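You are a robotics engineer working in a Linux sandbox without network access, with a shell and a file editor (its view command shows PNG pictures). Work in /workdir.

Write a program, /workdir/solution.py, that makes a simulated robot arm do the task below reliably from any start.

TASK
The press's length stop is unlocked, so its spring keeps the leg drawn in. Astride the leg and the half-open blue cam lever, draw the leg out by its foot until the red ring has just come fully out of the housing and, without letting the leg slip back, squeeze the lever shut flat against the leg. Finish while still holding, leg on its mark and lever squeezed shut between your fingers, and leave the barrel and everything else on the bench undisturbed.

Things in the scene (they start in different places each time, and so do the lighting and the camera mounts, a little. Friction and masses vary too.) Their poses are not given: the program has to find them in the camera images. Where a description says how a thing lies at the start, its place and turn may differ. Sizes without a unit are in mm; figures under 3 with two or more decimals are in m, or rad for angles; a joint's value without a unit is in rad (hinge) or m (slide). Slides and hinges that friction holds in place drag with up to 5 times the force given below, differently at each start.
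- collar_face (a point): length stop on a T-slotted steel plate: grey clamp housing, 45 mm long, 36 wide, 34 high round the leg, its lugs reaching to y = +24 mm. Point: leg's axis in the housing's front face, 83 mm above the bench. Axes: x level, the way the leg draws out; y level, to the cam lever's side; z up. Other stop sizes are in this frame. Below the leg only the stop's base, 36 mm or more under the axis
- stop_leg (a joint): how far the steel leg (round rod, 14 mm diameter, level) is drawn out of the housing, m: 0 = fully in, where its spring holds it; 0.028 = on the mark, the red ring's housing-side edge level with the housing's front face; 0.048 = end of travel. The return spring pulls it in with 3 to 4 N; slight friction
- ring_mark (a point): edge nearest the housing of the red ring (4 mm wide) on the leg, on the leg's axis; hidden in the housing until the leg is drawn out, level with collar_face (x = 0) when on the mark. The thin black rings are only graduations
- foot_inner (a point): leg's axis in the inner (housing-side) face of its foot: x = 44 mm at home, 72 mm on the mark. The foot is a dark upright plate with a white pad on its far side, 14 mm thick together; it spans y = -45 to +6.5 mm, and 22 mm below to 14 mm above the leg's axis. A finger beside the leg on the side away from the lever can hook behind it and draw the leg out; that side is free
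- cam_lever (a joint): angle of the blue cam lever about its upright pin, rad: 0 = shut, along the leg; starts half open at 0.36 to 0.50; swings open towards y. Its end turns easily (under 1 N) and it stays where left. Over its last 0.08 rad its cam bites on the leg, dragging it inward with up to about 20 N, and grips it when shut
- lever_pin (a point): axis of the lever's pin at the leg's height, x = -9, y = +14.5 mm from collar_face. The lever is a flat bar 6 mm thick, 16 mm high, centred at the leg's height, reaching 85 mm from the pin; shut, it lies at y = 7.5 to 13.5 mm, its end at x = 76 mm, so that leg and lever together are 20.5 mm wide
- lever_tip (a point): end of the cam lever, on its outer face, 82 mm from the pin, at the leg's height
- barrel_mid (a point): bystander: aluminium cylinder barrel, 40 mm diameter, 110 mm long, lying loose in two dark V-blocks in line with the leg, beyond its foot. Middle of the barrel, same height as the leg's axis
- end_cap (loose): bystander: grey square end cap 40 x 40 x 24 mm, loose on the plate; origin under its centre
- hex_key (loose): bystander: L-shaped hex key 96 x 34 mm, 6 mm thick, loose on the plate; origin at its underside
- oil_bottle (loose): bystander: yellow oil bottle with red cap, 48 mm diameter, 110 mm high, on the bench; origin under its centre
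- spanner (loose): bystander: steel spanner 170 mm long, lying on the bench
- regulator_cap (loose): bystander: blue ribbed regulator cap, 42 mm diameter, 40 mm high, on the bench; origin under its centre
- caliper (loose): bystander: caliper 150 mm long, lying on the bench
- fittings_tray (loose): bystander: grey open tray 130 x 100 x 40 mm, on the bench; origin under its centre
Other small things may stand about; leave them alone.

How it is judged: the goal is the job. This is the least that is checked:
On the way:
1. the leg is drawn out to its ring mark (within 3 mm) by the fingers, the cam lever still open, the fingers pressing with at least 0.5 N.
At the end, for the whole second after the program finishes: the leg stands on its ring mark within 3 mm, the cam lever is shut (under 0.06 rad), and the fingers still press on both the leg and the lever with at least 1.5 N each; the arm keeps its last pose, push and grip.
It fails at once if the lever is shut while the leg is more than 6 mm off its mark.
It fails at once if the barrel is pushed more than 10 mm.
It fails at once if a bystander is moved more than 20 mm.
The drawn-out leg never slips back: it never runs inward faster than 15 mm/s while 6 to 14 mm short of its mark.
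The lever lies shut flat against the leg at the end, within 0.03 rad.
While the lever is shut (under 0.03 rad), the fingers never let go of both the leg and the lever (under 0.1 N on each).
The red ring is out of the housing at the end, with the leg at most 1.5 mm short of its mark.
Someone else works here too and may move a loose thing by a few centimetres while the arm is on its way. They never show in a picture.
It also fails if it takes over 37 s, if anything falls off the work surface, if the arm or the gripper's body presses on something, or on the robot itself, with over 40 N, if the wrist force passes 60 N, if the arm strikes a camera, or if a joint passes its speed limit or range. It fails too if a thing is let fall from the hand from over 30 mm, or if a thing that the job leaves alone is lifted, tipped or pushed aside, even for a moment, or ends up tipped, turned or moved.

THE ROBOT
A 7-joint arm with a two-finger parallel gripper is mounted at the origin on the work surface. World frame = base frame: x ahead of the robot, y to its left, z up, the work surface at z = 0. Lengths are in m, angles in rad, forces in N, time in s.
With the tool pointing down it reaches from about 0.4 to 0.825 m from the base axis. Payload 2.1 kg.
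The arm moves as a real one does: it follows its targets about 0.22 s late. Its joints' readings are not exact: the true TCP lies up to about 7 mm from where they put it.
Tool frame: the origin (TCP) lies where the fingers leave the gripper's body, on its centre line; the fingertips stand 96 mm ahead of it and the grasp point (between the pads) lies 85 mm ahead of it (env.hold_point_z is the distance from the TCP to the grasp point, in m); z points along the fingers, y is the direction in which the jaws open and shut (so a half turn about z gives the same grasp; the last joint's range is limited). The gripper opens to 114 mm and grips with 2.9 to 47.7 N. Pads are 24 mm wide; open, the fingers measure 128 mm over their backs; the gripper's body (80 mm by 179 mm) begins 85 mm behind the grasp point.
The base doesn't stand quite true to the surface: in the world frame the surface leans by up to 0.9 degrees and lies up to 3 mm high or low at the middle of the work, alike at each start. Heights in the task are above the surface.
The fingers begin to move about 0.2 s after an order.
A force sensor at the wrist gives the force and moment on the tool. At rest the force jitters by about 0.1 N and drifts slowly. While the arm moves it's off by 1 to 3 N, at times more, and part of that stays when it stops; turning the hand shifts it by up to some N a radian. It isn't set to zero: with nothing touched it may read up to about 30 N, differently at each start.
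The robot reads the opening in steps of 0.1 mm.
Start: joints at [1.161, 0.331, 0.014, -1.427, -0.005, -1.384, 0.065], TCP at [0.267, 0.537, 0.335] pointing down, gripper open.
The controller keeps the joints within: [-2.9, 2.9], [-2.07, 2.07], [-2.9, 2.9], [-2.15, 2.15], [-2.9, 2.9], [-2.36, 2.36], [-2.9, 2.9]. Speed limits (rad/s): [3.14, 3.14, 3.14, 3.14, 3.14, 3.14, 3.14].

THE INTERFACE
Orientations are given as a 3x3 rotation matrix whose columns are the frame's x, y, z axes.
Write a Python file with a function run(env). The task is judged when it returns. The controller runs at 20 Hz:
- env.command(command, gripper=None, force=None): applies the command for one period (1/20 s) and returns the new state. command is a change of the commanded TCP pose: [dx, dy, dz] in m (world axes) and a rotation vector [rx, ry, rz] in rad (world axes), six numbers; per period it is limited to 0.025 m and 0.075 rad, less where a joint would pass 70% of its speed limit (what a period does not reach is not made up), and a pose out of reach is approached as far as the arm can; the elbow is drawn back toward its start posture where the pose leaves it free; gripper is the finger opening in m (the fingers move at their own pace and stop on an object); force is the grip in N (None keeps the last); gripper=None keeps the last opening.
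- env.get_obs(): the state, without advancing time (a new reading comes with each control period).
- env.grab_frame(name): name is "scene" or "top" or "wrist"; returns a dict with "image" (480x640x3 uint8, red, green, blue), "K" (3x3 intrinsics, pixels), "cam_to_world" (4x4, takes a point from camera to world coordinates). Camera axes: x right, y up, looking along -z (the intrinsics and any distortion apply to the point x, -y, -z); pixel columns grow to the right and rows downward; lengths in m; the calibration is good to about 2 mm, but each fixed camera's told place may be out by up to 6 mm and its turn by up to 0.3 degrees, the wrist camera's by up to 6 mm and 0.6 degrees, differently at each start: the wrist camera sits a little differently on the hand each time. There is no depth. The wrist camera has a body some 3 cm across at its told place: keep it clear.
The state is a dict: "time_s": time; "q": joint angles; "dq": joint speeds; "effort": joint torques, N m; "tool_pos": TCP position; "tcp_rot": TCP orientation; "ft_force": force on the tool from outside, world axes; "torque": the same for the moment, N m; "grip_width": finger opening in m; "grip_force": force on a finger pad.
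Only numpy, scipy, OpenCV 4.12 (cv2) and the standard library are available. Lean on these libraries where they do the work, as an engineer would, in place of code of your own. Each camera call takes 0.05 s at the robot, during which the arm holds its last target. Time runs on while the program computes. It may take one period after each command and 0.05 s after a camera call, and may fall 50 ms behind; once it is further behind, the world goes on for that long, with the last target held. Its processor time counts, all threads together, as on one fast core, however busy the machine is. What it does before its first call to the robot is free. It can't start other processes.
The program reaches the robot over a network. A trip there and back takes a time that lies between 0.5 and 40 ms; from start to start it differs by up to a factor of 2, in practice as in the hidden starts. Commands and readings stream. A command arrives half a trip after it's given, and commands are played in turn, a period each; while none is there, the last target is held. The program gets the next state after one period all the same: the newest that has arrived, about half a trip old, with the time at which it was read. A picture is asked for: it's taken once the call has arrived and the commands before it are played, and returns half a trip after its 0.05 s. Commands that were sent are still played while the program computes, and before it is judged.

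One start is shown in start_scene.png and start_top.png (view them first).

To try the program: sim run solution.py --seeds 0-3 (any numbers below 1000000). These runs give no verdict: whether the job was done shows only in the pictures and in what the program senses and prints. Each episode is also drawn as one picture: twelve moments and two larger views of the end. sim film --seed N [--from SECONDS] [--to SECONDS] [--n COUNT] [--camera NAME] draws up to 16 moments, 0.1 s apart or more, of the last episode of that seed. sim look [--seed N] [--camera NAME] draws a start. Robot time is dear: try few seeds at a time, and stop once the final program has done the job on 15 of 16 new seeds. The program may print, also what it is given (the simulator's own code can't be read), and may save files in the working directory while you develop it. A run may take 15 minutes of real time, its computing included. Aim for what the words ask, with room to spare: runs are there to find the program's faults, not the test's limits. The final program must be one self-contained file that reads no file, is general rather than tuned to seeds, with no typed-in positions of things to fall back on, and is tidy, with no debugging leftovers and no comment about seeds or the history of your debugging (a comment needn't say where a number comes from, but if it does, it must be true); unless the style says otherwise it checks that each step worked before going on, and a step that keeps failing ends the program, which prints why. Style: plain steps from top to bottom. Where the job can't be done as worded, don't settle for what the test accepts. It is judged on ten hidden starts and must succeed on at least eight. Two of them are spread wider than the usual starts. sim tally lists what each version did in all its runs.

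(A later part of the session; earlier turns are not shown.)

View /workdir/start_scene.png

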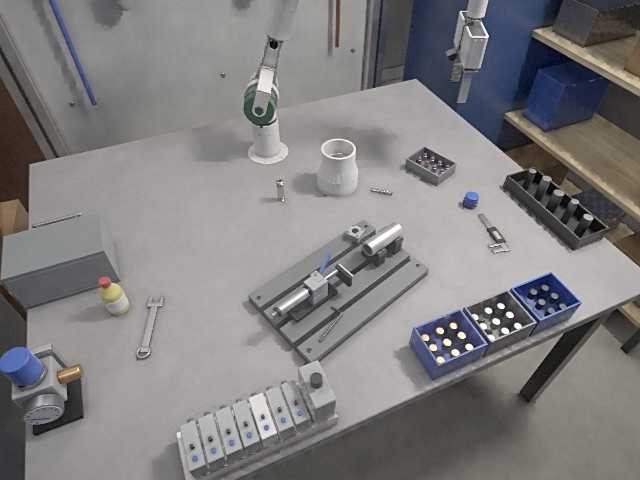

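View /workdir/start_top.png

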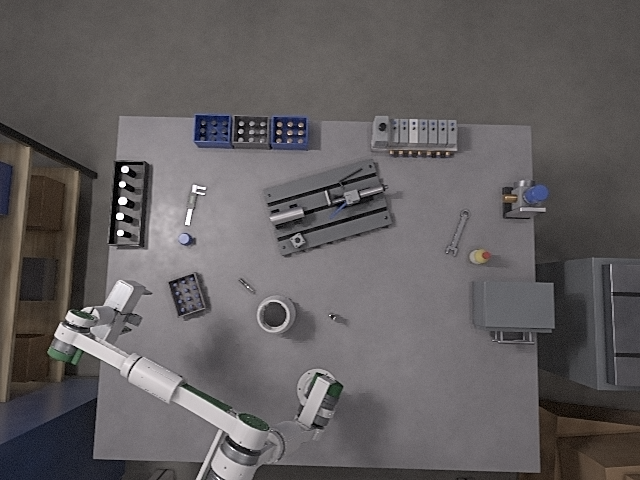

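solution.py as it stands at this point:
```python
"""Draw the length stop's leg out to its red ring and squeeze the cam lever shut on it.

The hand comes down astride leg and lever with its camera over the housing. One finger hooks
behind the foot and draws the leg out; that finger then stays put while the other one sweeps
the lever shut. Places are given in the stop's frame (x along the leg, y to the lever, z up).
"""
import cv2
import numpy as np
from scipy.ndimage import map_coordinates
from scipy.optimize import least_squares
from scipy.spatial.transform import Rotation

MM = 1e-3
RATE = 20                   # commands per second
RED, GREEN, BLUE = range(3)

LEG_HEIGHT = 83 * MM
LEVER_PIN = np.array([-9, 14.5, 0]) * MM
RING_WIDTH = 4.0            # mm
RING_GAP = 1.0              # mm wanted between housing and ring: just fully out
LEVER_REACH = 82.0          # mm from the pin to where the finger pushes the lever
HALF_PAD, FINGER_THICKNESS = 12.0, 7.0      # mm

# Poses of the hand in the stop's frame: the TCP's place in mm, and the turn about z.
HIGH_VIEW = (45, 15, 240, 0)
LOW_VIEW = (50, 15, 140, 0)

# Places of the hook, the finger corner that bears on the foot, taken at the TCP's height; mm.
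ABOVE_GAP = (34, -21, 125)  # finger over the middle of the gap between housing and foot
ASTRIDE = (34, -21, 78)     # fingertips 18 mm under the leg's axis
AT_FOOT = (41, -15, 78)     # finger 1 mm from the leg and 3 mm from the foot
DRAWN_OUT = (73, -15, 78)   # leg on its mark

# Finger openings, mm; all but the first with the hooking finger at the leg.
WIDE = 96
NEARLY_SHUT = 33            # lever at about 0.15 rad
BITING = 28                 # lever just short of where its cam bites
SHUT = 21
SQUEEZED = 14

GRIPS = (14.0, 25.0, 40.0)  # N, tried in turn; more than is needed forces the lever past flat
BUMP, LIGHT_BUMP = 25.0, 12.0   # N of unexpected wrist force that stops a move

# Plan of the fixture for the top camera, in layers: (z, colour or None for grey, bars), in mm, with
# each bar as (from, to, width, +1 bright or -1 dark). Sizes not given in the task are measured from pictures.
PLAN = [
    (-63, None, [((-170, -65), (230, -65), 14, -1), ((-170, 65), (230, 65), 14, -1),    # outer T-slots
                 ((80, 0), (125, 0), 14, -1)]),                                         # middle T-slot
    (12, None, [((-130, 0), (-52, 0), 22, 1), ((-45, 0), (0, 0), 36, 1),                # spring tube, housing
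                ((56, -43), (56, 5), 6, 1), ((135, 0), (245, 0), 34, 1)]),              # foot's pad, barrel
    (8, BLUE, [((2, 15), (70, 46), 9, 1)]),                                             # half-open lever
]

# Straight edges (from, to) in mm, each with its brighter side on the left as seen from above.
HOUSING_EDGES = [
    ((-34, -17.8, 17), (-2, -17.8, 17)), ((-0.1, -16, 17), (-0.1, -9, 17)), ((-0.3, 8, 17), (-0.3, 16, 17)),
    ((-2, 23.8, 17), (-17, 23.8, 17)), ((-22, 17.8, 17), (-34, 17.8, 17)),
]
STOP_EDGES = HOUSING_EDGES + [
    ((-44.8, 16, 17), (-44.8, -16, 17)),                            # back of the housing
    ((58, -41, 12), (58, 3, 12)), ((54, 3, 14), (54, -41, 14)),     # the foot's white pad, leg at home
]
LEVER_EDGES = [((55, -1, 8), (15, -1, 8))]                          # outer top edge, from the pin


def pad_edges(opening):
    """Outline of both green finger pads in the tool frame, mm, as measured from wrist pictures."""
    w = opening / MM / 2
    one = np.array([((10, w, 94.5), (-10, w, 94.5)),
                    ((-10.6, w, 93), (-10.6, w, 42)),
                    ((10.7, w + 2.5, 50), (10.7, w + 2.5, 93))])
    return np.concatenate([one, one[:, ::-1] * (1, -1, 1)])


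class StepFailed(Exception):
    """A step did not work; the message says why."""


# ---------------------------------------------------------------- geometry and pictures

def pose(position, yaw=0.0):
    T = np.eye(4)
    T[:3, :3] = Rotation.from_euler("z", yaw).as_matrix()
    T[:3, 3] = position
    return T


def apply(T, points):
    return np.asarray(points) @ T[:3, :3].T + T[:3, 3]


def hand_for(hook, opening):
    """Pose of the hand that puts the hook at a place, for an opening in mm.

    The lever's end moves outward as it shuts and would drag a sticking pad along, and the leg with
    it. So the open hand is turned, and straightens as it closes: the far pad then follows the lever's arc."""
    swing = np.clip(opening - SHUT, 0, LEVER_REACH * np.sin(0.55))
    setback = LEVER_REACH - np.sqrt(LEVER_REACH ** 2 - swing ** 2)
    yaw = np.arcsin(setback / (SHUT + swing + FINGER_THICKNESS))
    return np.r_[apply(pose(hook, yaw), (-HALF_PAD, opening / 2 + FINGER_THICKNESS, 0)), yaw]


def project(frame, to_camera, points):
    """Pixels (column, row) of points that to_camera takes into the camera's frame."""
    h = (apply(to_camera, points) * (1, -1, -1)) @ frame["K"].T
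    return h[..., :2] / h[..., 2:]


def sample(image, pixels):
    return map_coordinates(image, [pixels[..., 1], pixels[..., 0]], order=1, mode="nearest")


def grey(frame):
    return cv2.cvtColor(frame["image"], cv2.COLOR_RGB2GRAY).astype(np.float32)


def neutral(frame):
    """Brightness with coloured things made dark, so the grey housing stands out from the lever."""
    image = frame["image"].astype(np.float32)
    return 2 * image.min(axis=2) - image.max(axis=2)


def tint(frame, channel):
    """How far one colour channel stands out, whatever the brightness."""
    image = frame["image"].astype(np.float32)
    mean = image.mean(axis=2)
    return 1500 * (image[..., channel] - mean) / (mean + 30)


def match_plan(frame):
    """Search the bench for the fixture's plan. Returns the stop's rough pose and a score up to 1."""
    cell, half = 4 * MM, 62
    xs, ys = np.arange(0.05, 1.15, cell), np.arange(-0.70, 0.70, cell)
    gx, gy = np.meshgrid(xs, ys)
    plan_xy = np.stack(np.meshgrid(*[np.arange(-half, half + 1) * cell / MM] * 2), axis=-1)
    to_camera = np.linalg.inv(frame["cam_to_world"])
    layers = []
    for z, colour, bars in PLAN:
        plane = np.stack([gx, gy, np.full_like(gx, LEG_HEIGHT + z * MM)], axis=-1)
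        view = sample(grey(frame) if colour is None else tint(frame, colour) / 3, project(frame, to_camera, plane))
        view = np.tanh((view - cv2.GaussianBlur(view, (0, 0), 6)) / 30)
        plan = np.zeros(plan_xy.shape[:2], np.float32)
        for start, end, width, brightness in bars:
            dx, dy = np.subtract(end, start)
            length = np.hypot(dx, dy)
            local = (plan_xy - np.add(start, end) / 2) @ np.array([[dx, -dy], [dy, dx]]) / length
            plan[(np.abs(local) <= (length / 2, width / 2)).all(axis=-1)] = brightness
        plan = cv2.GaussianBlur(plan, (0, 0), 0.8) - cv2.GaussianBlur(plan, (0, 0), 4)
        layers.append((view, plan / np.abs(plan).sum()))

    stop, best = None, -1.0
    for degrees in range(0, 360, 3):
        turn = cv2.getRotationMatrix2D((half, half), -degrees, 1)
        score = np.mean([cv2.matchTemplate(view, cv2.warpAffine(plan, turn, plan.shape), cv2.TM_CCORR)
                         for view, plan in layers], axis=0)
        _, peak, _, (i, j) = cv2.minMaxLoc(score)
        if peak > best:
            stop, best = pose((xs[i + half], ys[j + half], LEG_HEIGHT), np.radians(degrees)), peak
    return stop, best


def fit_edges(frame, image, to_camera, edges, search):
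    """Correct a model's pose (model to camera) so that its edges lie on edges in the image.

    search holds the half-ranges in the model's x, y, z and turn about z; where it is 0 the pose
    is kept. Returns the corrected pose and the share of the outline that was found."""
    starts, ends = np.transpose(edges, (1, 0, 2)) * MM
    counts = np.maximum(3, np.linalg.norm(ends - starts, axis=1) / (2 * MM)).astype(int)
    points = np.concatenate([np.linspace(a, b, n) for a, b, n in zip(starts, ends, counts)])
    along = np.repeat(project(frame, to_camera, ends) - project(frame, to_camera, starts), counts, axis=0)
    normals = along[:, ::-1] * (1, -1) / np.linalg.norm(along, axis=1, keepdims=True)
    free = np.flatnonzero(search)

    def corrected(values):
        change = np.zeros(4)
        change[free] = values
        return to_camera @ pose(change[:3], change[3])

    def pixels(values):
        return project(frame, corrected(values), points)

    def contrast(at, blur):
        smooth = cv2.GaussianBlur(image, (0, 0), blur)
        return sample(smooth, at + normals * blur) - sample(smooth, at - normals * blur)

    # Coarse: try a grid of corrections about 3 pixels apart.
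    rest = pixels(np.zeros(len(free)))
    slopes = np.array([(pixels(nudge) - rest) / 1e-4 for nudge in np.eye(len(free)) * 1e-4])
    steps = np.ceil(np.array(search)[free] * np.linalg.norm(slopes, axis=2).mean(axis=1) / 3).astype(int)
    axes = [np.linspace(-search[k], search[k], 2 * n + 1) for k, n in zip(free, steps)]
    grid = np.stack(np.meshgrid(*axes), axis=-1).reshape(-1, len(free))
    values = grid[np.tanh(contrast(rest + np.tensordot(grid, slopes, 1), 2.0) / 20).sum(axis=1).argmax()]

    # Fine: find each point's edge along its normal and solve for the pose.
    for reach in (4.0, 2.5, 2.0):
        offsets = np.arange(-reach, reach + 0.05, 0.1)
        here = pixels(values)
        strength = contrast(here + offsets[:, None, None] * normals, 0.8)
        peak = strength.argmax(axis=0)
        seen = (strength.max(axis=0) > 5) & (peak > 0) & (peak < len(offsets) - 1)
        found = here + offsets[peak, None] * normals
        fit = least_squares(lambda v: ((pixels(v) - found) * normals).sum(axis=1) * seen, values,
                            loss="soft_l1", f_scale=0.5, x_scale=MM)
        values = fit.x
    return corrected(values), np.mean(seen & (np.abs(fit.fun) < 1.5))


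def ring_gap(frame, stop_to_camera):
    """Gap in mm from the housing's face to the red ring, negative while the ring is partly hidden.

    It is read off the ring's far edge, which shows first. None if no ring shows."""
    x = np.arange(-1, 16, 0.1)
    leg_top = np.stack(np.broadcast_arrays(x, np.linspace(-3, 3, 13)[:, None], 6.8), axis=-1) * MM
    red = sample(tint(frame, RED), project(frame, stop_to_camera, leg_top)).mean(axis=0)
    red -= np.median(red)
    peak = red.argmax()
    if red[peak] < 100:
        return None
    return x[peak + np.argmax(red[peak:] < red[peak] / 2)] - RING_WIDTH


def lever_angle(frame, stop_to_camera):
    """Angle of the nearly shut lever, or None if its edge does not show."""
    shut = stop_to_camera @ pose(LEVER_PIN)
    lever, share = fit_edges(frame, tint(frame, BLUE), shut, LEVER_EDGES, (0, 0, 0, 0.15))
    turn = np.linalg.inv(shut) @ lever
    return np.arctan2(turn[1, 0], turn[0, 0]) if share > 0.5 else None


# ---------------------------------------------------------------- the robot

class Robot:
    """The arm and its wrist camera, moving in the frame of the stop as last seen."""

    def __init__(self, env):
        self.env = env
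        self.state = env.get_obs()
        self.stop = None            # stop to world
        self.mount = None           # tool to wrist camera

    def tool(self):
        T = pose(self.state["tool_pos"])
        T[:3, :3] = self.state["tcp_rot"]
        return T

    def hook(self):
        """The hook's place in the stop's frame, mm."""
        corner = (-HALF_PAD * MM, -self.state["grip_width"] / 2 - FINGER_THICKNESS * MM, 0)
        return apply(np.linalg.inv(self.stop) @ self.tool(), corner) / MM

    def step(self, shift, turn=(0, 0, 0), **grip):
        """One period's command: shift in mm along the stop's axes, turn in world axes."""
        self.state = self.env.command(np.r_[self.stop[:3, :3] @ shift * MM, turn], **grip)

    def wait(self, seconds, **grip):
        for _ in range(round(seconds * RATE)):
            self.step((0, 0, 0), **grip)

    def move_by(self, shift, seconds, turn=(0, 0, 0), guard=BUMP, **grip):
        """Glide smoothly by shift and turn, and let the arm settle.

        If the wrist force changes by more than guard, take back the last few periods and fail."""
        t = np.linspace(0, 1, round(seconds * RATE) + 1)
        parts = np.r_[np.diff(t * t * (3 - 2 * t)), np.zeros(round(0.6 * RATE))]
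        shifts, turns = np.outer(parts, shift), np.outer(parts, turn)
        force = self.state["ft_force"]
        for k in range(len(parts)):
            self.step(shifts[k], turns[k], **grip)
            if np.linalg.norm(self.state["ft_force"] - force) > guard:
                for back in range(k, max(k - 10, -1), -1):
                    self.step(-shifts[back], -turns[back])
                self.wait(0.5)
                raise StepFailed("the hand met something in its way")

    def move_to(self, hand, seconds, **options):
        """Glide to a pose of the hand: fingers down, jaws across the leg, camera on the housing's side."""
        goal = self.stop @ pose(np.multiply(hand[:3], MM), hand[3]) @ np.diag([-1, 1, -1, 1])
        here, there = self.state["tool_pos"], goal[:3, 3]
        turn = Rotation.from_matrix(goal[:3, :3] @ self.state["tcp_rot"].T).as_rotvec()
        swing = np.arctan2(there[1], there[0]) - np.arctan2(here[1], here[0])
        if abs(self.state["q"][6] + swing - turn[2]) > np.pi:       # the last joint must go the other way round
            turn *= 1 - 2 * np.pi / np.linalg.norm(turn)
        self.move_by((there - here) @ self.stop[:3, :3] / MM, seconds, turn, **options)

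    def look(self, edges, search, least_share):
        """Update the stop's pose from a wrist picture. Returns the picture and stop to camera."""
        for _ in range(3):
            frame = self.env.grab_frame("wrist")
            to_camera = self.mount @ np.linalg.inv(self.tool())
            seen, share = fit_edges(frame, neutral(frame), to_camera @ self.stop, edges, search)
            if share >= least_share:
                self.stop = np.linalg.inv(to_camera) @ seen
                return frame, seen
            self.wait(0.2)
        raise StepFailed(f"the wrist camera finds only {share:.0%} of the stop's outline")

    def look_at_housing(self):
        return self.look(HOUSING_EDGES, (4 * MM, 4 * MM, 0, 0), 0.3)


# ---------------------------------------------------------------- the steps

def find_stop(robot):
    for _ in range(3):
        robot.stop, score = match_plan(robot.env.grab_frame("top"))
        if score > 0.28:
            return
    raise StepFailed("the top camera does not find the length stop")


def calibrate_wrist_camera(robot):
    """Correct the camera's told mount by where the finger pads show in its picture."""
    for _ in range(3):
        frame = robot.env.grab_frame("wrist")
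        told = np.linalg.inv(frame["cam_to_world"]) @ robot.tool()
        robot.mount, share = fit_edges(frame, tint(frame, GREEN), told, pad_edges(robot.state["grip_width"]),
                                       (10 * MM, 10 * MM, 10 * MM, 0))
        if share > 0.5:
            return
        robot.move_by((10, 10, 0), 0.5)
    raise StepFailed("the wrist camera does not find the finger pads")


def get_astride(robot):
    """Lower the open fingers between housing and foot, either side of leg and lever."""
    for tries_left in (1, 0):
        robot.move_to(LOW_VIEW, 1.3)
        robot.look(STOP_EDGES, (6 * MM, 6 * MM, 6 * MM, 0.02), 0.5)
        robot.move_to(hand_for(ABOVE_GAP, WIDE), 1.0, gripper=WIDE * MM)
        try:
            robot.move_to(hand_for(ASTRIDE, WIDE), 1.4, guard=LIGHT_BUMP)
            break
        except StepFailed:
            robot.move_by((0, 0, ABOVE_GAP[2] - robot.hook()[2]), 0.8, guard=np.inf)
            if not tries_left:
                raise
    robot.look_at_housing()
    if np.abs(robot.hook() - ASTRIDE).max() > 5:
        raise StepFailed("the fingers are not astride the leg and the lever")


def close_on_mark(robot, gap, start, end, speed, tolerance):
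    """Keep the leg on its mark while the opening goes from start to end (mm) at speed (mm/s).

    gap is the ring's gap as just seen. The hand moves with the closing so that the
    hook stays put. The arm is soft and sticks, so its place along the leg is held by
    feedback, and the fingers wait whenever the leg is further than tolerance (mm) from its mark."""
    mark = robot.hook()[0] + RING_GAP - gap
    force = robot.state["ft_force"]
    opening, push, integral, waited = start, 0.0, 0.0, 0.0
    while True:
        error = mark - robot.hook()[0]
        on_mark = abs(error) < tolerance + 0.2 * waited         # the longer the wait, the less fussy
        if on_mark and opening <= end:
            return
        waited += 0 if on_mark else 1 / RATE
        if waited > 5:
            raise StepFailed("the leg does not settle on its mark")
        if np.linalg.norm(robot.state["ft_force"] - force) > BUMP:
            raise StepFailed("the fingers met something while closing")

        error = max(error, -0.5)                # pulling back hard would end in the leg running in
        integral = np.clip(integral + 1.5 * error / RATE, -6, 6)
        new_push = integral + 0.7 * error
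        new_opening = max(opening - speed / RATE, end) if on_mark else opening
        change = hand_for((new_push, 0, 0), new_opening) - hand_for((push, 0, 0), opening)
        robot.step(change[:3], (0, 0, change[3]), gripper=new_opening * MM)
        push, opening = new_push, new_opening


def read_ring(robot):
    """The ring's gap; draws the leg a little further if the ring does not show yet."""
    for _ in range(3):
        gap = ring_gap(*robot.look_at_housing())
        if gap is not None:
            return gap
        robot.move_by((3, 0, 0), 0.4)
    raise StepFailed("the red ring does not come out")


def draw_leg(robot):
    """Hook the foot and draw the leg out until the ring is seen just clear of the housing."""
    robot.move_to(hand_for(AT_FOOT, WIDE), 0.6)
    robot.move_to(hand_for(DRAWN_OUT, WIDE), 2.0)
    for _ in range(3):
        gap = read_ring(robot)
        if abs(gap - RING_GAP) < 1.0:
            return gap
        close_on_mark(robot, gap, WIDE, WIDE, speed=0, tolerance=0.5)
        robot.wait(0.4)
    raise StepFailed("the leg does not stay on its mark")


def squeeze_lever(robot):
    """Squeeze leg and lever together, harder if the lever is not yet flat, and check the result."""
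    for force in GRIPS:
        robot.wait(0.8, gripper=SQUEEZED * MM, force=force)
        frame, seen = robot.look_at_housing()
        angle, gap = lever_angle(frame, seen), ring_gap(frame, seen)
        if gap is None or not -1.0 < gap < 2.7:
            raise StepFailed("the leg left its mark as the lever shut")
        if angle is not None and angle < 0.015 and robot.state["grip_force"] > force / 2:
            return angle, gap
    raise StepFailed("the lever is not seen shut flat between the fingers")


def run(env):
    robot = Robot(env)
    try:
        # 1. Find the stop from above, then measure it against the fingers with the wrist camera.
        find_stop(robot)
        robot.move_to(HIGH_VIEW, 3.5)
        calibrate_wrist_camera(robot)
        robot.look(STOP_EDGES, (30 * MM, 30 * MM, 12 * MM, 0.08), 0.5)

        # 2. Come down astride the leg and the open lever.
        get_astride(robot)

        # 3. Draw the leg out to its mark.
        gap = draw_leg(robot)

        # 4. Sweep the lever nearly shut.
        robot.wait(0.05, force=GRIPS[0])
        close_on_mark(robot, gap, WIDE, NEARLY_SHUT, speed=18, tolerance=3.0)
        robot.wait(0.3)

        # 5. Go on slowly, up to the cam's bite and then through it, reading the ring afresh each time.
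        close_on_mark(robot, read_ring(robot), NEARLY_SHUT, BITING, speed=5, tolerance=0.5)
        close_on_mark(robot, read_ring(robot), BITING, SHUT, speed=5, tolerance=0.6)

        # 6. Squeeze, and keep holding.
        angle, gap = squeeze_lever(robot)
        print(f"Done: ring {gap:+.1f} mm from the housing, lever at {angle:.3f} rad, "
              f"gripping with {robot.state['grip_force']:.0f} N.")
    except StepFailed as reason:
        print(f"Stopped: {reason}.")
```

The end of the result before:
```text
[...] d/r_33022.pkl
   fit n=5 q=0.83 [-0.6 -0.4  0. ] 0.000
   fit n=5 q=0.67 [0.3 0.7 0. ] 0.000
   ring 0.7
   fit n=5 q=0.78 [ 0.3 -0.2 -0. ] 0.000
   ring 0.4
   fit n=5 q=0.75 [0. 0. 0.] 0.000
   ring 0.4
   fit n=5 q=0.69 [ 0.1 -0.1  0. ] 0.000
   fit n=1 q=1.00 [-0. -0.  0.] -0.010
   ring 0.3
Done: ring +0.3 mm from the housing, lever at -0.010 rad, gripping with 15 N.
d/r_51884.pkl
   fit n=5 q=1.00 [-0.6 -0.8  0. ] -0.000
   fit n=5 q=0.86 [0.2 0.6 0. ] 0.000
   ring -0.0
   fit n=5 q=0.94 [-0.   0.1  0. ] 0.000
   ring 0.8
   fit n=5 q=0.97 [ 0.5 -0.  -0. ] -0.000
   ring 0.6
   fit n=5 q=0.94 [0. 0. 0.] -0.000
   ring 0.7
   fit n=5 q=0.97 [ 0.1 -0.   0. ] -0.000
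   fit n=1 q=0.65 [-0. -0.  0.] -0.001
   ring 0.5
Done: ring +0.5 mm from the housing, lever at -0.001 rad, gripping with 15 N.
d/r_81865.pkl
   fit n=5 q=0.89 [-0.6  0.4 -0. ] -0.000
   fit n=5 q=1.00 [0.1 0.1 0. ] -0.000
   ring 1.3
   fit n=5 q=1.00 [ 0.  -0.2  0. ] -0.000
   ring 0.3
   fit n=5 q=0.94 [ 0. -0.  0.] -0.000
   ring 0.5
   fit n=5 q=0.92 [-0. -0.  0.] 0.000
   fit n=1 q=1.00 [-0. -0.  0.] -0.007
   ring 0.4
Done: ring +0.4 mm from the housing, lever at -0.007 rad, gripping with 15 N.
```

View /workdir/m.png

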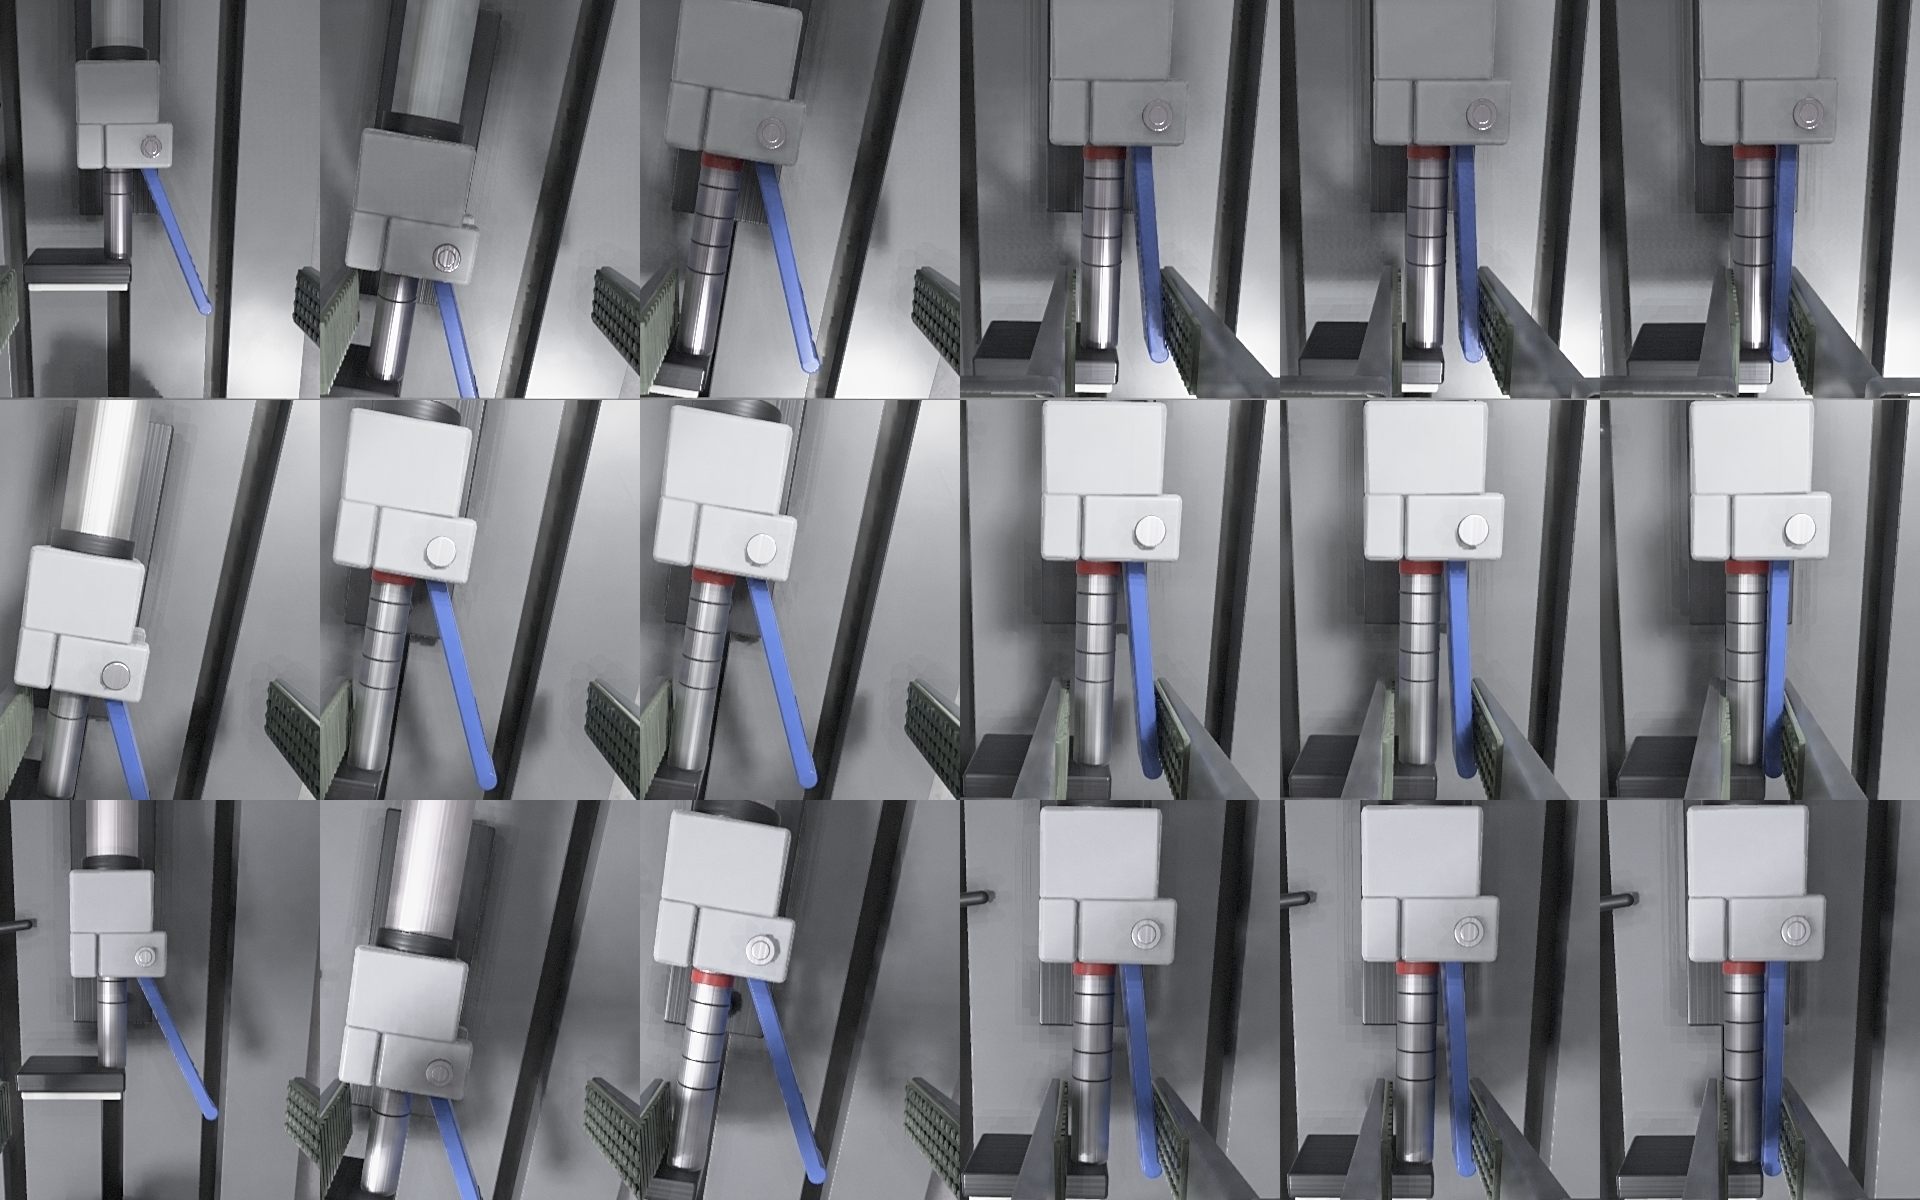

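```bash
cd /workdir; python3 - <<'E'
import pickle,glob,numpy as np
from scipy.optimize import least_squares
P=[];Q=[]
for p in glob.glob('d/r_*'):
    for o in pickle.load(open(p,'rb'))['obs'][20::10]: P.append(o[2]['tool_pos']);Q.append(o[2]['q'])
    o=pickle.load(open(p,'rb'))['obs'];k=np.argmax([abs(a[2]['q'][3]) for a in o]);print(o[k][2]['time_s'],o[k][2]['tool_pos'].round(3),o[k][2]['q'].round(2))
P=np.array(P);Q=np.array(Q);r=np.hypot(P[:,0],P[:,1])
f=least_squares(lambda a:r**2+(P[:,2]-a[0])**2-a[1]-a[2]*np.cos(Q[:,3]+a[3]),[.1,.3,.3,0]);a=f.x;print(a,abs(f.fun).max())
for z in (.161,.21,.32): print(z,np.sqrt(a[1]+a[2]*np.cos(-2.15+a[3])-(z-a[0])**2))
E
for s in $(seq 300 339); do sim look --seed $s --camera top; done > looks.txt; python3 - <<'E'
from solution import *
import pickle
f=pickle.load(open('d/e0.pkl','rb'))[1]['top']
for s,l in enumerate(open('looks.txt')):
    f['image']=cv2.imread(l.split()[-1])[...,::-1].copy();S,q=match_plan(f)
    p=apply(S,hand_for(ASTRIDE,WIDE)[:3]*MM);yaw=np.arctan2(S[1,0],S[0,0])
    print(300+s,S[:2,3].round(3),'yaw %.0f score %.2f r %.3f q7~%.2f'%(np.degrees(yaw),q,np.hypot(*p[:2]),np.pi-yaw+np.arctan2(p[1],p[0])))
E
```

```text
12.8417 [0.493 0.014 0.154] [ 0.19  0.3  -0.1  -1.92  0.03 -0.92  1.59]
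12.8833 [ 0.533 -0.029  0.155] [ 0.07  0.36 -0.06 -1.83  0.02 -0.95  1.48]
11.9417 [0.418 0.142 0.158] [ 0.57  0.21 -0.17 -2.03  0.05 -0.9   2.04]
[-0.0826996   0.40504088  0.43860139  0.10567782] 0.014923154591745327
0.161 0.3816245627014267
0.21 0.3454761146571786
0.32 0.20702616554063769
300 [ 0.614 -0.136] yaw 75 score 0.41 r 0.598 q7~1.64
301 [ 0.574 -0.012] yaw 117 score 0.43 r 0.541 q7~1.07
302 [ 0.55  -0.048] yaw 105 score 0.44 r 0.518 q7~1.22
303 [ 0.506 -0.076] yaw 72 score 0.44 r 0.483 q7~1.77
304 [0.558 0.072] yaw 96 score 0.42 r 0.532 q7~1.62
305 [ 0.51  -0.048] yaw 99 score 0.43 r 0.479 q7~1.33
306 [0.53  0.008] yaw 102 score 0.43 r 0.497 q7~1.39
307 [ 0.522 -0.008] yaw 114 score 0.38 r 0.488 q7~1.13
308 [ 0.61  -0.084] yaw 90 score 0.40 r 0.583 q7~1.45
309 [0.582 0.044] yaw 96 score 0.43 r 0.552 q7~1.56
310 [0.614 0.116] yaw 126 score 0.46 r 0.591 q7~1.13
311 [ 0.598 -0.064] yaw 90 score 0.43 r 0.569 q7~1.48
312 [ 0.654 -0.02 ] yaw 90 score 0.44 r 0.623 q7~1.56
313 [ 0.534 -0.032] yaw 90 score 0.41 r 0.503 q7~1.53
314 [0.502 0.08 ] yaw 99 score 0.39 r 0.477 q7~1.60
315 [ 0.622 -0.084] yaw 108 score 0.43 r 0.594 q7~1.12
316 [ 0.53  -0.024] yaw 105 score 0.46 r 0.497 q7~1.27
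317 [ 0.526 -0.108] yaw 117 score 0.43 r 0.505 q7~0.88
318 [0.642 0.096] yaw 87 score 0.39 r 0.621 q7~1.80
319 [0.546 0.076] yaw 102 score 0.47 r 0.519 q7~1.52
320 [ 0.542 -0.024] yaw 75 score 0.43 r 0.515 q7~1.83
321 [ 0.542 -0.068] yaw 108 score 0.47 r 0.513 q7~1.13
322 [0.562 0.044] yaw 93 score 0.42 r 0.533 q7~1.62
323 [ 0.566 -0.036] yaw 90 score 0.47 r 0.535 q7~1.53
324 [0.57  0.056] yaw 87 score 0.45 r 0.544 q7~1.75
325 [ 0.554 -0.216] yaw 102 score 0.43 r 0.562 q7~0.98
326 [0.49  0.092] yaw 132 score 0.43 r 0.465 q7~1.01
327 [ 0.542 -0.032] yaw 81 score 0.41 r 0.513 q7~1.70
328 [ 0.626 -0.164] yaw 69 score 0.44 r 0.618 q7~1.71
329 [0.642 0.028] yaw 129 score 0.39 r 0.610 q7~0.92
330 [0.618 0.092] yaw 66 score 0.48 r 0.606 q7~2.18
331 [ 0.582 -0.04 ] yaw 78 score 0.45 r 0.555 q7~1.74
332 [ 0.486 -0.06 ] yaw 72 score 0.42 r 0.462 q7~1.80
333 [0.51  0.088] yaw 108 score 0.40 r 0.485 q7~1.44
334 [ 0.486 -0.124] yaw 72 score 0.39 r 0.472 q7~1.67
335 [ 0.514 -0.172] yaw 93 score 0.44 r 0.508 q7~1.20
336 [ 0.546 -0.184] yaw 54 score 0.43 r 0.551 q7~1.91
337 [ 0.566 -0.08 ] yaw 108 score 0.45 r 0.538 q7~1.11
338 [ 0.55  -0.092] yaw 72 score 0.42 r 0.529 q7~1.75
339 [0.626 0.056] yaw 123 score 0.42 r 0.595 q7~1.08
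```

```bash
cd /workdir; python3 - <<'E'
s=open('solution.py').read()
def R(a,b):
    global s
    assert s.count(a)==1,a
    s=s.replace(a,b)
R("RING_GAP = 1.0 ","RING_GAP = 1.2 ")
a=s.index('    """Keep the leg on its mark');b=s.index('    mark = robot.hook()')
s=s[:a]+'''    """Keep the leg on its mark while the opening goes from start to end (mm) at speed (mm/s).

    gap is the ring's gap as just seen. The hand moves with the closing so that the hook stays put.
    The arm is soft and sticks, so the hook is held along the leg by feedback, and the fingers wait
    whenever it is off by more than tolerance (mm). Returns the smallest ring gap on the way."""
'''+s[b:]
R("        on_mark = abs(error)","        gap = min(gap, RING_GAP - error)\n        on_mark = abs(error)")
R("opening <= end:\n            return\n","opening <= end:\n            return gap\n")
R('''        close_on_mark(robot, gap, WIDE, NEARLY_SHUT''','''        sweeping = close_on_mark(robot, gap, WIDE, NEARLY_SHUT''')
R("        close_on_mark(robot, read_ring(robot), NEARLY_SHUT","        nearing = close_on_mark(robot, read_ring(robot), NEARLY_SHUT")
R("        close_on_mark(robot, read_ring(robot), BITING","        biting = close_on_mark(robot, read_ring(robot), BITING")
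a=s.index('        print(f"Done');b=s.index('    except StepFailed as')
s=s[:a]+'''        print(f"Done: ring {gap:+.1f} mm from the housing (least while closing "
              f"{min(sweeping, nearing, biting):+.1f} mm), lever at {angle:.3f} rad, "
              f"grip {robot.state['grip_force']:.0f} N.")
'''+s[b:]
open('solution.py','w').write(s)
E
cat solution.py; sim run solution.py --seeds 108,115,326,336,400-403 | grep -v "drawn"
```

```text
"""Draw the length stop's leg out to its red ring and squeeze the cam lever shut on it.

The hand comes down astride leg and lever with its camera over the housing. One finger hooks
behind the foot and draws the leg out; that finger then stays put while the other one sweeps
the lever shut. Places are given in the stop's frame (x along the leg, y to the lever, z up).
"""
import cv2
import numpy as np
from scipy.ndimage import map_coordinates
from scipy.optimize import least_squares
from scipy.spatial.transform import Rotation

MM = 1e-3
RATE = 20                   # commands per second
RED, GREEN, BLUE = range(3)

LEG_HEIGHT = 83 * MM
LEVER_PIN = np.array([-9, 14.5, 0]) * MM
RING_WIDTH = 4.0            # mm
RING_GAP = 1.2              # mm wanted between housing and ring: just fully out
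LEVER_REACH = 82.0          # mm from the pin to where the finger pushes the lever
HALF_PAD, FINGER_THICKNESS = 12.0, 7.0      # mm

# Poses of the hand in the stop's frame: the TCP's place in mm, and the turn about z.
HIGH_VIEW = (45, 15, 240, 0)
LOW_VIEW = (50, 15, 140, 0)

# Places of the hook, the finger corner that bears on the foot, taken at the TCP's height; mm.
ABOVE_GAP = (34, -21, 125)  # finger over the middle of the gap between housing and foot
ASTRIDE = (34, -21, 78)     # fingertips 18 mm under the leg's axis
AT_FOOT = (41, -15, 78)     # finger 1 mm from the leg and 3 mm from the foot
DRAWN_OUT = (73, -15, 78)   # leg on its mark

# Finger openings, mm; all but the first with the hooking finger at the leg.
WIDE = 96
NEARLY_SHUT = 33            # lever at about 0.15 rad
BITING = 28                 # lever just short of where its cam bites
SHUT = 21
SQUEEZED = 14

GRIPS = (14.0, 25.0, 40.0)  # N, tried in turn; more than is needed forces the lever past flat
BUMP, LIGHT_BUMP = 25.0, 12.0   # N of unexpected wrist force that stops a move

# Plan of the fixture for the top camera, in layers: (z, colour or None for grey, bars), in mm, with
# each bar as (from, to, width, +1 bright or -1 dark). Sizes not given in the task are measured from pictures.
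PLAN = [
    (-63, None, [((-170, -65), (230, -65), 14, -1), ((-170, 65), (230, 65), 14, -1),    # outer T-slots
                 ((80, 0), (125, 0), 14, -1)]),                                         # middle T-slot
    (12, None, [((-130, 0), (-52, 0), 22, 1), ((-45, 0), (0, 0), 36, 1),                # spring tube, housing
                ((56, -43), (56, 5), 6, 1), ((135, 0), (245, 0), 34, 1)]),              # foot's pad, barrel
    (8, BLUE, [((2, 15), (70, 46), 9, 1)]),                                             # half-open lever
]

# Straight edges (from, to) in mm, each with its brighter side on the left as seen from above.
HOUSING_EDGES = [
    ((-34, -17.8, 17), (-2, -17.8, 17)), ((-0.1, -16, 17), (-0.1, -9, 17)), ((-0.3, 8, 17), (-0.3, 16, 17)),
    ((-2, 23.8, 17), (-17, 23.8, 17)), ((-22, 17.8, 17), (-34, 17.8, 17)),
]
STOP_EDGES = HOUSING_EDGES + [
    ((-44.8, 16, 17), (-44.8, -16, 17)),                            # back of the housing
    ((58, -41, 12), (58, 3, 12)), ((54, 3, 14), (54, -41, 14)),     # the foot's white pad, leg at home
]
LEVER_EDGES = [((55, -1, 8), (15, -1, 8))]                          # outer top edge, from the pin


def pad_edges(opening):
    """Outline of both green finger pads in the tool frame, mm, as measured from wrist pictures."""
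    w = opening / MM / 2
    one = np.array([((10, w, 94.5), (-10, w, 94.5)),
                    ((-10.6, w, 93), (-10.6, w, 42)),
                    ((10.7, w + 2.5, 50), (10.7, w + 2.5, 93))])
    return np.concatenate([one, one[:, ::-1] * (1, -1, 1)])


class StepFailed(Exception):
    """A step did not work; the message says why."""


# ---------------------------------------------------------------- geometry and pictures

def pose(position, yaw=0.0):
    T = np.eye(4)
    T[:3, :3] = Rotation.from_euler("z", yaw).as_matrix()
    T[:3, 3] = position
    return T


def apply(T, points):
    return np.asarray(points) @ T[:3, :3].T + T[:3, 3]


def hand_for(hook, opening):
    """Pose of the hand that puts the hook at a place, for an opening in mm.

    The lever's end moves outward as it shuts and would drag a sticking pad along, and the leg with
    it. So the open hand is turned, and straightens as it closes: the far pad then follows the lever's arc."""
    swing = np.clip(opening - SHUT, 0, LEVER_REACH * np.sin(0.55))
    setback = LEVER_REACH - np.sqrt(LEVER_REACH ** 2 - swing ** 2)
    yaw = np.arcsin(setback / (SHUT + swing + FINGER_THICKNESS))
    return np.r_[apply(pose(hook, yaw), (-HALF_PAD, opening / 2 + FINGER_THICKNESS, 0)), yaw]


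def project(frame, to_camera, points):
    """Pixels (column, row) of points that to_camera takes into the camera's frame."""
    h = (apply(to_camera, points) * (1, -1, -1)) @ frame["K"].T
    return h[..., :2] / h[..., 2:]


def sample(image, pixels):
    return map_coordinates(image, [pixels[..., 1], pixels[..., 0]], order=1, mode="nearest")


def grey(frame):
    return cv2.cvtColor(frame["image"], cv2.COLOR_RGB2GRAY).astype(np.float32)


def neutral(frame):
    """Brightness with coloured things made dark, so the grey housing stands out from the lever."""
    image = frame["image"].astype(np.float32)
    return 2 * image.min(axis=2) - image.max(axis=2)


def tint(frame, channel):
    """How far one colour channel stands out, whatever the brightness."""
    image = frame["image"].astype(np.float32)
    mean = image.mean(axis=2)
    return 1500 * (image[..., channel] - mean) / (mean + 30)


def match_plan(frame):
    """Search the bench for the fixture's plan. Returns the stop's rough pose and a score up to 1."""
    cell, half = 4 * MM, 62
    xs, ys = np.arange(0.05, 1.15, cell), np.arange(-0.70, 0.70, cell)
    gx, gy = np.meshgrid(xs, ys)
    plan_xy = np.stack(np.meshgrid(*[np.arange(-half, half + 1) * cell / MM] * 2), axis=-1)
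    to_camera = np.linalg.inv(frame["cam_to_world"])
    layers = []
    for z, colour, bars in PLAN:
        plane = np.stack([gx, gy, np.full_like(gx, LEG_HEIGHT + z * MM)], axis=-1)
        view = sample(grey(frame) if colour is None else tint(frame, colour) / 3, project(frame, to_camera, plane))
        view = np.tanh((view - cv2.GaussianBlur(view, (0, 0), 6)) / 30)
        plan = np.zeros(plan_xy.shape[:2], np.float32)
        for start, end, width, brightness in bars:
            dx, dy = np.subtract(end, start)
            length = np.hypot(dx, dy)
            local = (plan_xy - np.add(start, end) / 2) @ np.array([[dx, -dy], [dy, dx]]) / length
            plan[(np.abs(local) <= (length / 2, width / 2)).all(axis=-1)] = brightness
        plan = cv2.GaussianBlur(plan, (0, 0), 0.8) - cv2.GaussianBlur(plan, (0, 0), 4)
        layers.append((view, plan / np.abs(plan).sum()))

    stop, best = None, -1.0
    for degrees in range(0, 360, 3):
        turn = cv2.getRotationMatrix2D((half, half), -degrees, 1)
        score = np.mean([cv2.matchTemplate(view, cv2.warpAffine(plan, turn, plan.shape), cv2.TM_CCORR)
                         for view, plan in layers], axis=0)
        _, peak, _, (i, j) = cv2.minMaxLoc(score)
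        if peak > best:
            stop, best = pose((xs[i + half], ys[j + half], LEG_HEIGHT), np.radians(degrees)), peak
    return stop, best


def fit_edges(frame, image, to_camera, edges, search):
    """Correct a model's pose (model to camera) so that its edges lie on edges in the image.

    search holds the half-ranges in the model's x, y, z and turn about z; where it is 0 the pose
    is kept. Returns the corrected pose and the share of the outline that was found."""
    starts, ends = np.transpose(edges, (1, 0, 2)) * MM
    counts = np.maximum(3, np.linalg.norm(ends - starts, axis=1) / (2 * MM)).astype(int)
    points = np.concatenate([np.linspace(a, b, n) for a, b, n in zip(starts, ends, counts)])
    along = np.repeat(project(frame, to_camera, ends) - project(frame, to_camera, starts), counts, axis=0)
    normals = along[:, ::-1] * (1, -1) / np.linalg.norm(along, axis=1, keepdims=True)
    free = np.flatnonzero(search)

    def corrected(values):
        change = np.zeros(4)
        change[free] = values
        return to_camera @ pose(change[:3], change[3])

    def pixels(values):
        return project(frame, corrected(values), points)

    def contrast(at, blur):
        smooth = cv2.GaussianBlur(image, (0, 0), blur)
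        return sample(smooth, at + normals * blur) - sample(smooth, at - normals * blur)

    # Coarse: try a grid of corrections about 3 pixels apart.
    rest = pixels(np.zeros(len(free)))
    slopes = np.array([(pixels(nudge) - rest) / 1e-4 for nudge in np.eye(len(free)) * 1e-4])
    steps = np.ceil(np.array(search)[free] * np.linalg.norm(slopes, axis=2).mean(axis=1) / 3).astype(int)
    axes = [np.linspace(-search[k], search[k], 2 * n + 1) for k, n in zip(free, steps)]
    grid = np.stack(np.meshgrid(*axes), axis=-1).reshape(-1, len(free))
    values = grid[np.tanh(contrast(rest + np.tensordot(grid, slopes, 1), 2.0) / 20).sum(axis=1).argmax()]

    # Fine: find each point's edge along its normal and solve for the pose.
    for reach in (4.0, 2.5, 2.0):
        offsets = np.arange(-reach, reach + 0.05, 0.1)
        here = pixels(values)
        strength = contrast(here + offsets[:, None, None] * normals, 0.8)
        peak = strength.argmax(axis=0)
        seen = (strength.max(axis=0) > 5) & (peak > 0) & (peak < len(offsets) - 1)
        found = here + offsets[peak, None] * normals
        fit = least_squares(lambda v: ((pixels(v) - found) * normals).sum(axis=1) * seen, values,
                            loss="soft_l1", f_scale=0.5, x_scale=MM)
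        values = fit.x
    return corrected(values), np.mean(seen & (np.abs(fit.fun) < 1.5))


def ring_gap(frame, stop_to_camera):
    """Gap in mm from the housing's face to the red ring, negative while the ring is partly hidden.

    It is read off the ring's far edge, which shows first. None if no ring shows."""
    x = np.arange(-1, 16, 0.1)
    leg_top = np.stack(np.broadcast_arrays(x, np.linspace(-3, 3, 13)[:, None], 6.8), axis=-1) * MM
    red = sample(tint(frame, RED), project(frame, stop_to_camera, leg_top)).mean(axis=0)
    red -= np.median(red)
    peak = red.argmax()
    if red[peak] < 100:
        return None
    return x[peak + np.argmax(red[peak:] < red[peak] / 2)] - RING_WIDTH


def lever_angle(frame, stop_to_camera):
    """Angle of the nearly shut lever, or None if its edge does not show."""
    shut = stop_to_camera @ pose(LEVER_PIN)
    lever, share = fit_edges(frame, tint(frame, BLUE), shut, LEVER_EDGES, (0, 0, 0, 0.15))
    turn = np.linalg.inv(shut) @ lever
    return np.arctan2(turn[1, 0], turn[0, 0]) if share > 0.5 else None


# ---------------------------------------------------------------- the robot

class Robot:
    """The arm and its wrist camera, moving in the frame of the stop as last seen."""

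    def __init__(self, env):
        self.env = env
        self.state = env.get_obs()
        self.stop = None            # stop to world
        self.mount = None           # tool to wrist camera

    def tool(self):
        T = pose(self.state["tool_pos"])
        T[:3, :3] = self.state["tcp_rot"]
        return T

    def hook(self):
        """The hook's place in the stop's frame, mm."""
        corner = (-HALF_PAD * MM, -self.state["grip_width"] / 2 - FINGER_THICKNESS * MM, 0)
        return apply(np.linalg.inv(self.stop) @ self.tool(), corner) / MM

    def step(self, shift, turn=(0, 0, 0), **grip):
        """One period's command: shift in mm along the stop's axes, turn in world axes."""
        self.state = self.env.command(np.r_[self.stop[:3, :3] @ shift * MM, turn], **grip)

    def wait(self, seconds, **grip):
        for _ in range(round(seconds * RATE)):
            self.step((0, 0, 0), **grip)

    def move_by(self, shift, seconds, turn=(0, 0, 0), guard=BUMP, **grip):
        """Glide smoothly by shift and turn, and let the arm settle.

        If the wrist force changes by more than guard, take back the last few periods and fail."""
        t = np.linspace(0, 1, round(seconds * RATE) + 1)
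        parts = np.r_[np.diff(t * t * (3 - 2 * t)), np.zeros(round(0.6 * RATE))]
        shifts, turns = np.outer(parts, shift), np.outer(parts, turn)
        force = self.state["ft_force"]
        for k in range(len(parts)):
            self.step(shifts[k], turns[k], **grip)
            if np.linalg.norm(self.state["ft_force"] - force) > guard:
                for back in range(k, max(k - 10, -1), -1):
                    self.step(-shifts[back], -turns[back])
                self.wait(0.5)
                raise StepFailed("the hand met something in its way")

    def move_to(self, hand, seconds, **options):
        """Glide to a pose of the hand: fingers down, jaws across the leg, camera on the housing's side."""
        goal = self.stop @ pose(np.multiply(hand[:3], MM), hand[3]) @ np.diag([-1, 1, -1, 1])
        here, there = self.state["tool_pos"], goal[:3, 3]
        turn = Rotation.from_matrix(goal[:3, :3] @ self.state["tcp_rot"].T).as_rotvec()
        swing = np.arctan2(there[1], there[0]) - np.arctan2(here[1], here[0])
        if abs(self.state["q"][6] + swing - turn[2]) > np.pi:       # the last joint must go the other way round
            turn *= 1 - 2 * np.pi / np.linalg.norm(turn)
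        self.move_by((there - here) @ self.stop[:3, :3] / MM, seconds, turn, **options)

    def look(self, edges, search, least_share):
        """Update the stop's pose from a wrist picture. Returns the picture and stop to camera."""
        for _ in range(3):
            frame = self.env.grab_frame("wrist")
            to_camera = self.mount @ np.linalg.inv(self.tool())
            seen, share = fit_edges(frame, neutral(frame), to_camera @ self.stop, edges, search)
            if share >= least_share:
                self.stop = np.linalg.inv(to_camera) @ seen
                return frame, seen
            self.wait(0.2)
        raise StepFailed(f"the wrist camera finds only {share:.0%} of the stop's outline")

    def look_at_housing(self):
        return self.look(HOUSING_EDGES, (4 * MM, 4 * MM, 0, 0), 0.3)


# ---------------------------------------------------------------- the steps

def find_stop(robot):
    for _ in range(3):
        robot.stop, score = match_plan(robot.env.grab_frame("top"))
        if score > 0.28:
            return
    raise StepFailed("the top camera does not find the length stop")


def calibrate_wrist_camera(robot):
    """Correct the camera's told mount by where the finger pads show in its picture."""
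    for _ in range(3):
        frame = robot.env.grab_frame("wrist")
        told = np.linalg.inv(frame["cam_to_world"]) @ robot.tool()
        robot.mount, share = fit_edges(frame, tint(frame, GREEN), told, pad_edges(robot.state["grip_width"]),
                                       (10 * MM, 10 * MM, 10 * MM, 0))
        if share > 0.5:
            return
        robot.move_by((10, 10, 0), 0.5)
    raise StepFailed("the wrist camera does not find the finger pads")


def get_astride(robot):
    """Lower the open fingers between housing and foot, either side of leg and lever."""
    for tries_left in (1, 0):
        robot.move_to(LOW_VIEW, 1.3)
        robot.look(STOP_EDGES, (6 * MM, 6 * MM, 6 * MM, 0.02), 0.5)
        robot.move_to(hand_for(ABOVE_GAP, WIDE), 1.0, gripper=WIDE * MM)
        try:
            robot.move_to(hand_for(ASTRIDE, WIDE), 1.4, guard=LIGHT_BUMP)
            break
        except StepFailed:
            robot.move_by((0, 0, ABOVE_GAP[2] - robot.hook()[2]), 0.8, guard=np.inf)
            if not tries_left:
                raise
    robot.look_at_housing()
    if np.abs(robot.hook() - ASTRIDE).max() > 5:
        raise StepFailed("the fingers are not astride the leg and the lever")


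def close_on_mark(robot, gap, start, end, speed, tolerance):
    """Keep the leg on its mark while the opening goes from start to end (mm) at speed (mm/s).

    gap is the ring's gap as just seen. The hand moves with the closing so that the hook stays put.
    The arm is soft and sticks, so the hook is held along the leg by feedback, and the fingers wait
    whenever it is off by more than tolerance (mm). Returns the smallest ring gap on the way."""
    mark = robot.hook()[0] + RING_GAP - gap
    force = robot.state["ft_force"]
    opening, push, integral, waited = start, 0.0, 0.0, 0.0
    while True:
        error = mark - robot.hook()[0]
        gap = min(gap, RING_GAP - error)
        on_mark = abs(error) < tolerance + 0.2 * waited         # the longer the wait, the less fussy
        if on_mark and opening <= end:
            return gap
        waited += 0 if on_mark else 1 / RATE
        if waited > 5:
            raise StepFailed("the leg does not settle on its mark")
        if np.linalg.norm(robot.state["ft_force"] - force) > BUMP:
            raise StepFailed("the fingers met something while closing")

        error = max(error, -0.5)                # pulling back hard would end in the leg running in
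        integral = np.clip(integral + 1.5 * error / RATE, -6, 6)
        new_push = integral + 0.7 * error
        new_opening = max(opening - speed / RATE, end) if on_mark else opening
        change = hand_for((new_push, 0, 0), new_opening) - hand_for((push, 0, 0), opening)
        robot.step(change[:3], (0, 0, change[3]), gripper=new_opening * MM)
        push, opening = new_push, new_opening


def read_ring(robot):
    """The ring's gap; draws the leg a little further if the ring does not show yet."""
    for _ in range(3):
        gap = ring_gap(*robot.look_at_housing())
        if gap is not None:
            return gap
        robot.move_by((3, 0, 0), 0.4)
    raise StepFailed("the red ring does not come out")


def draw_leg(robot):
    """Hook the foot and draw the leg out until the ring is seen just clear of the housing."""
    robot.move_to(hand_for(AT_FOOT, WIDE), 0.6)
    robot.move_to(hand_for(DRAWN_OUT, WIDE), 2.0)
    for _ in range(3):
        gap = read_ring(robot)
        if abs(gap - RING_GAP) < 1.0:
            return gap
        close_on_mark(robot, gap, WIDE, WIDE, speed=0, tolerance=0.5)
        robot.wait(0.4)
    raise StepFailed("the leg does not stay on its mark")


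def squeeze_lever(robot):
    """Squeeze leg and lever together, harder if the lever is not yet flat, and check the result."""
    for force in GRIPS:
        robot.wait(0.8, gripper=SQUEEZED * MM, force=force)
        frame, seen = robot.look_at_housing()
        angle, gap = lever_angle(frame, seen), ring_gap(frame, seen)
        if gap is None or not -1.0 < gap < 2.7:
            raise StepFailed("the leg left its mark as the lever shut")
        if angle is not None and angle < 0.015 and robot.state["grip_force"] > force / 2:
            return angle, gap
    raise StepFailed("the lever is not seen shut flat between the fingers")


def run(env):
    robot = Robot(env)
    try:
        # 1. Find the stop from above, then measure it against the fingers with the wrist camera.
        find_stop(robot)
        robot.move_to(HIGH_VIEW, 3.5)
        calibrate_wrist_camera(robot)
        robot.look(STOP_EDGES, (30 * MM, 30 * MM, 12 * MM, 0.08), 0.5)

        # 2. Come down astride the leg and the open lever.
        get_astride(robot)

        # 3. Draw the leg out to its mark.
        gap = draw_leg(robot)

        # 4. Sweep the lever nearly shut.
        robot.wait(0.05, force=GRIPS[0])
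        sweeping = close_on_mark(robot, gap, WIDE, NEARLY_SHUT, speed=18, tolerance=3.0)
        robot.wait(0.3)

        # 5. Go on slowly, up to the cam's bite and then through it, reading the ring afresh each time.
        nearing = close_on_mark(robot, read_ring(robot), NEARLY_SHUT, BITING, speed=5, tolerance=0.5)
        biting = close_on_mark(robot, read_ring(robot), BITING, SHUT, speed=5, tolerance=0.6)

        # 6. Squeeze, and keep holding.
        angle, gap = squeeze_lever(robot)
        print(f"Done: ring {gap:+.1f} mm from the housing (least while closing "
              f"{min(sweeping, nearing, biting):+.1f} mm), lever at {angle:.3f} rad, "
              f"grip {robot.state['grip_force']:.0f} N.")
    except StepFailed as reason:
        print(f"Stopped: {reason}.")
seed 108: ran (28.12 s, 0.53 s of it while the program computed)
  peaks (forces smoothed over 0.04 s; joint_speed as a share of its limit): {'wrist_N': 8.3, 'joint_speed': 0.28}
  printed:
    Done: ring +1.3 mm from the housing (least while closing +0.2 mm), lever at -0.007 rad, grip 15 N.
seed 115: ran (22.83 s, 0.53 s of it while the program computed)
  peaks (forces smoothed over 0.04 s; joint_speed as a share of its limit): {'wrist_N': 6.86, 'joint_speed': 0.14}
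  printed:
    Done: ring +0.8 mm from the housing (least while closing +0.5 mm), lever at -0.005 rad, grip 15 N.
seed 326: ran (26.51 s, 0.54 s of it while the program computed)
  peaks (forces smoothed over 0.04 s; joint_speed as a share of its limit): {'wrist_N': 7.19, 'joint_speed': 0.16}
  printed:
    Done: ring +1.3 mm from the housing (least while closing +0.5 mm), lever at 0.005 rad, grip 15 N.
seed 336: ran (23.73 s, 0.57 s of it while the program computed)
  peaks (forces smoothed over 0.04 s; joint_speed as a share of its limit): {'wrist_N': 6.49, 'joint_speed': 0.25}
  printed:
    Done: ring +1.0 mm from the housing (least while closing +0.5 mm), lever at -0.005 rad, grip 15 N.
seed 400: ran (22.81 s, 0.5 s of it while the program computed)
  peaks (forces smoothed over 0.04 s; joint_speed as a share of its limit): {'wrist_N': 6.9, 'joint_speed': 0.17}
  printed:
    Done: ring +0.8 mm from the housing (least while closing +0.8 mm), lever at -0.004 rad, grip 15 N.
seed 401: ran (22.94 s, 0.56 s of it while the program computed)
  peaks (forces smoothed over 0.04 s; joint_speed as a share of its limit): {'wrist_N': 7.02, 'joint_speed': 0.13}
  printed:
    Done: ring +0.8 mm from the housing (least while closing +0.6 mm), lever at -0.012 rad, grip 15 N.
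seed 402: ran (25.03 s, 0.49 s of it while the program computed)
  peaks (forces smoothed over 0.04 s; joint_speed as a share of its limit): {'wrist_N': 9.22, 'joint_speed': 0.22}
  printed:
    Done: ring +0.3 mm from the housing (least while closing +0.2 mm), lever at -0.010 rad, grip 15 N.
seed 403: ran (24.29 s, 0.48 s of it while the program computed)
  peaks (forces smoothed over 0.04 s; joint_speed as a share of its limit): {'wrist_N': 7.21, 'joint_speed': 0.24}
  printed:
    Done: ring +1.1 mm from the housing (least while closing +0.5 mm), lever at -0.001 rad, grip 15 N.
8 run
```

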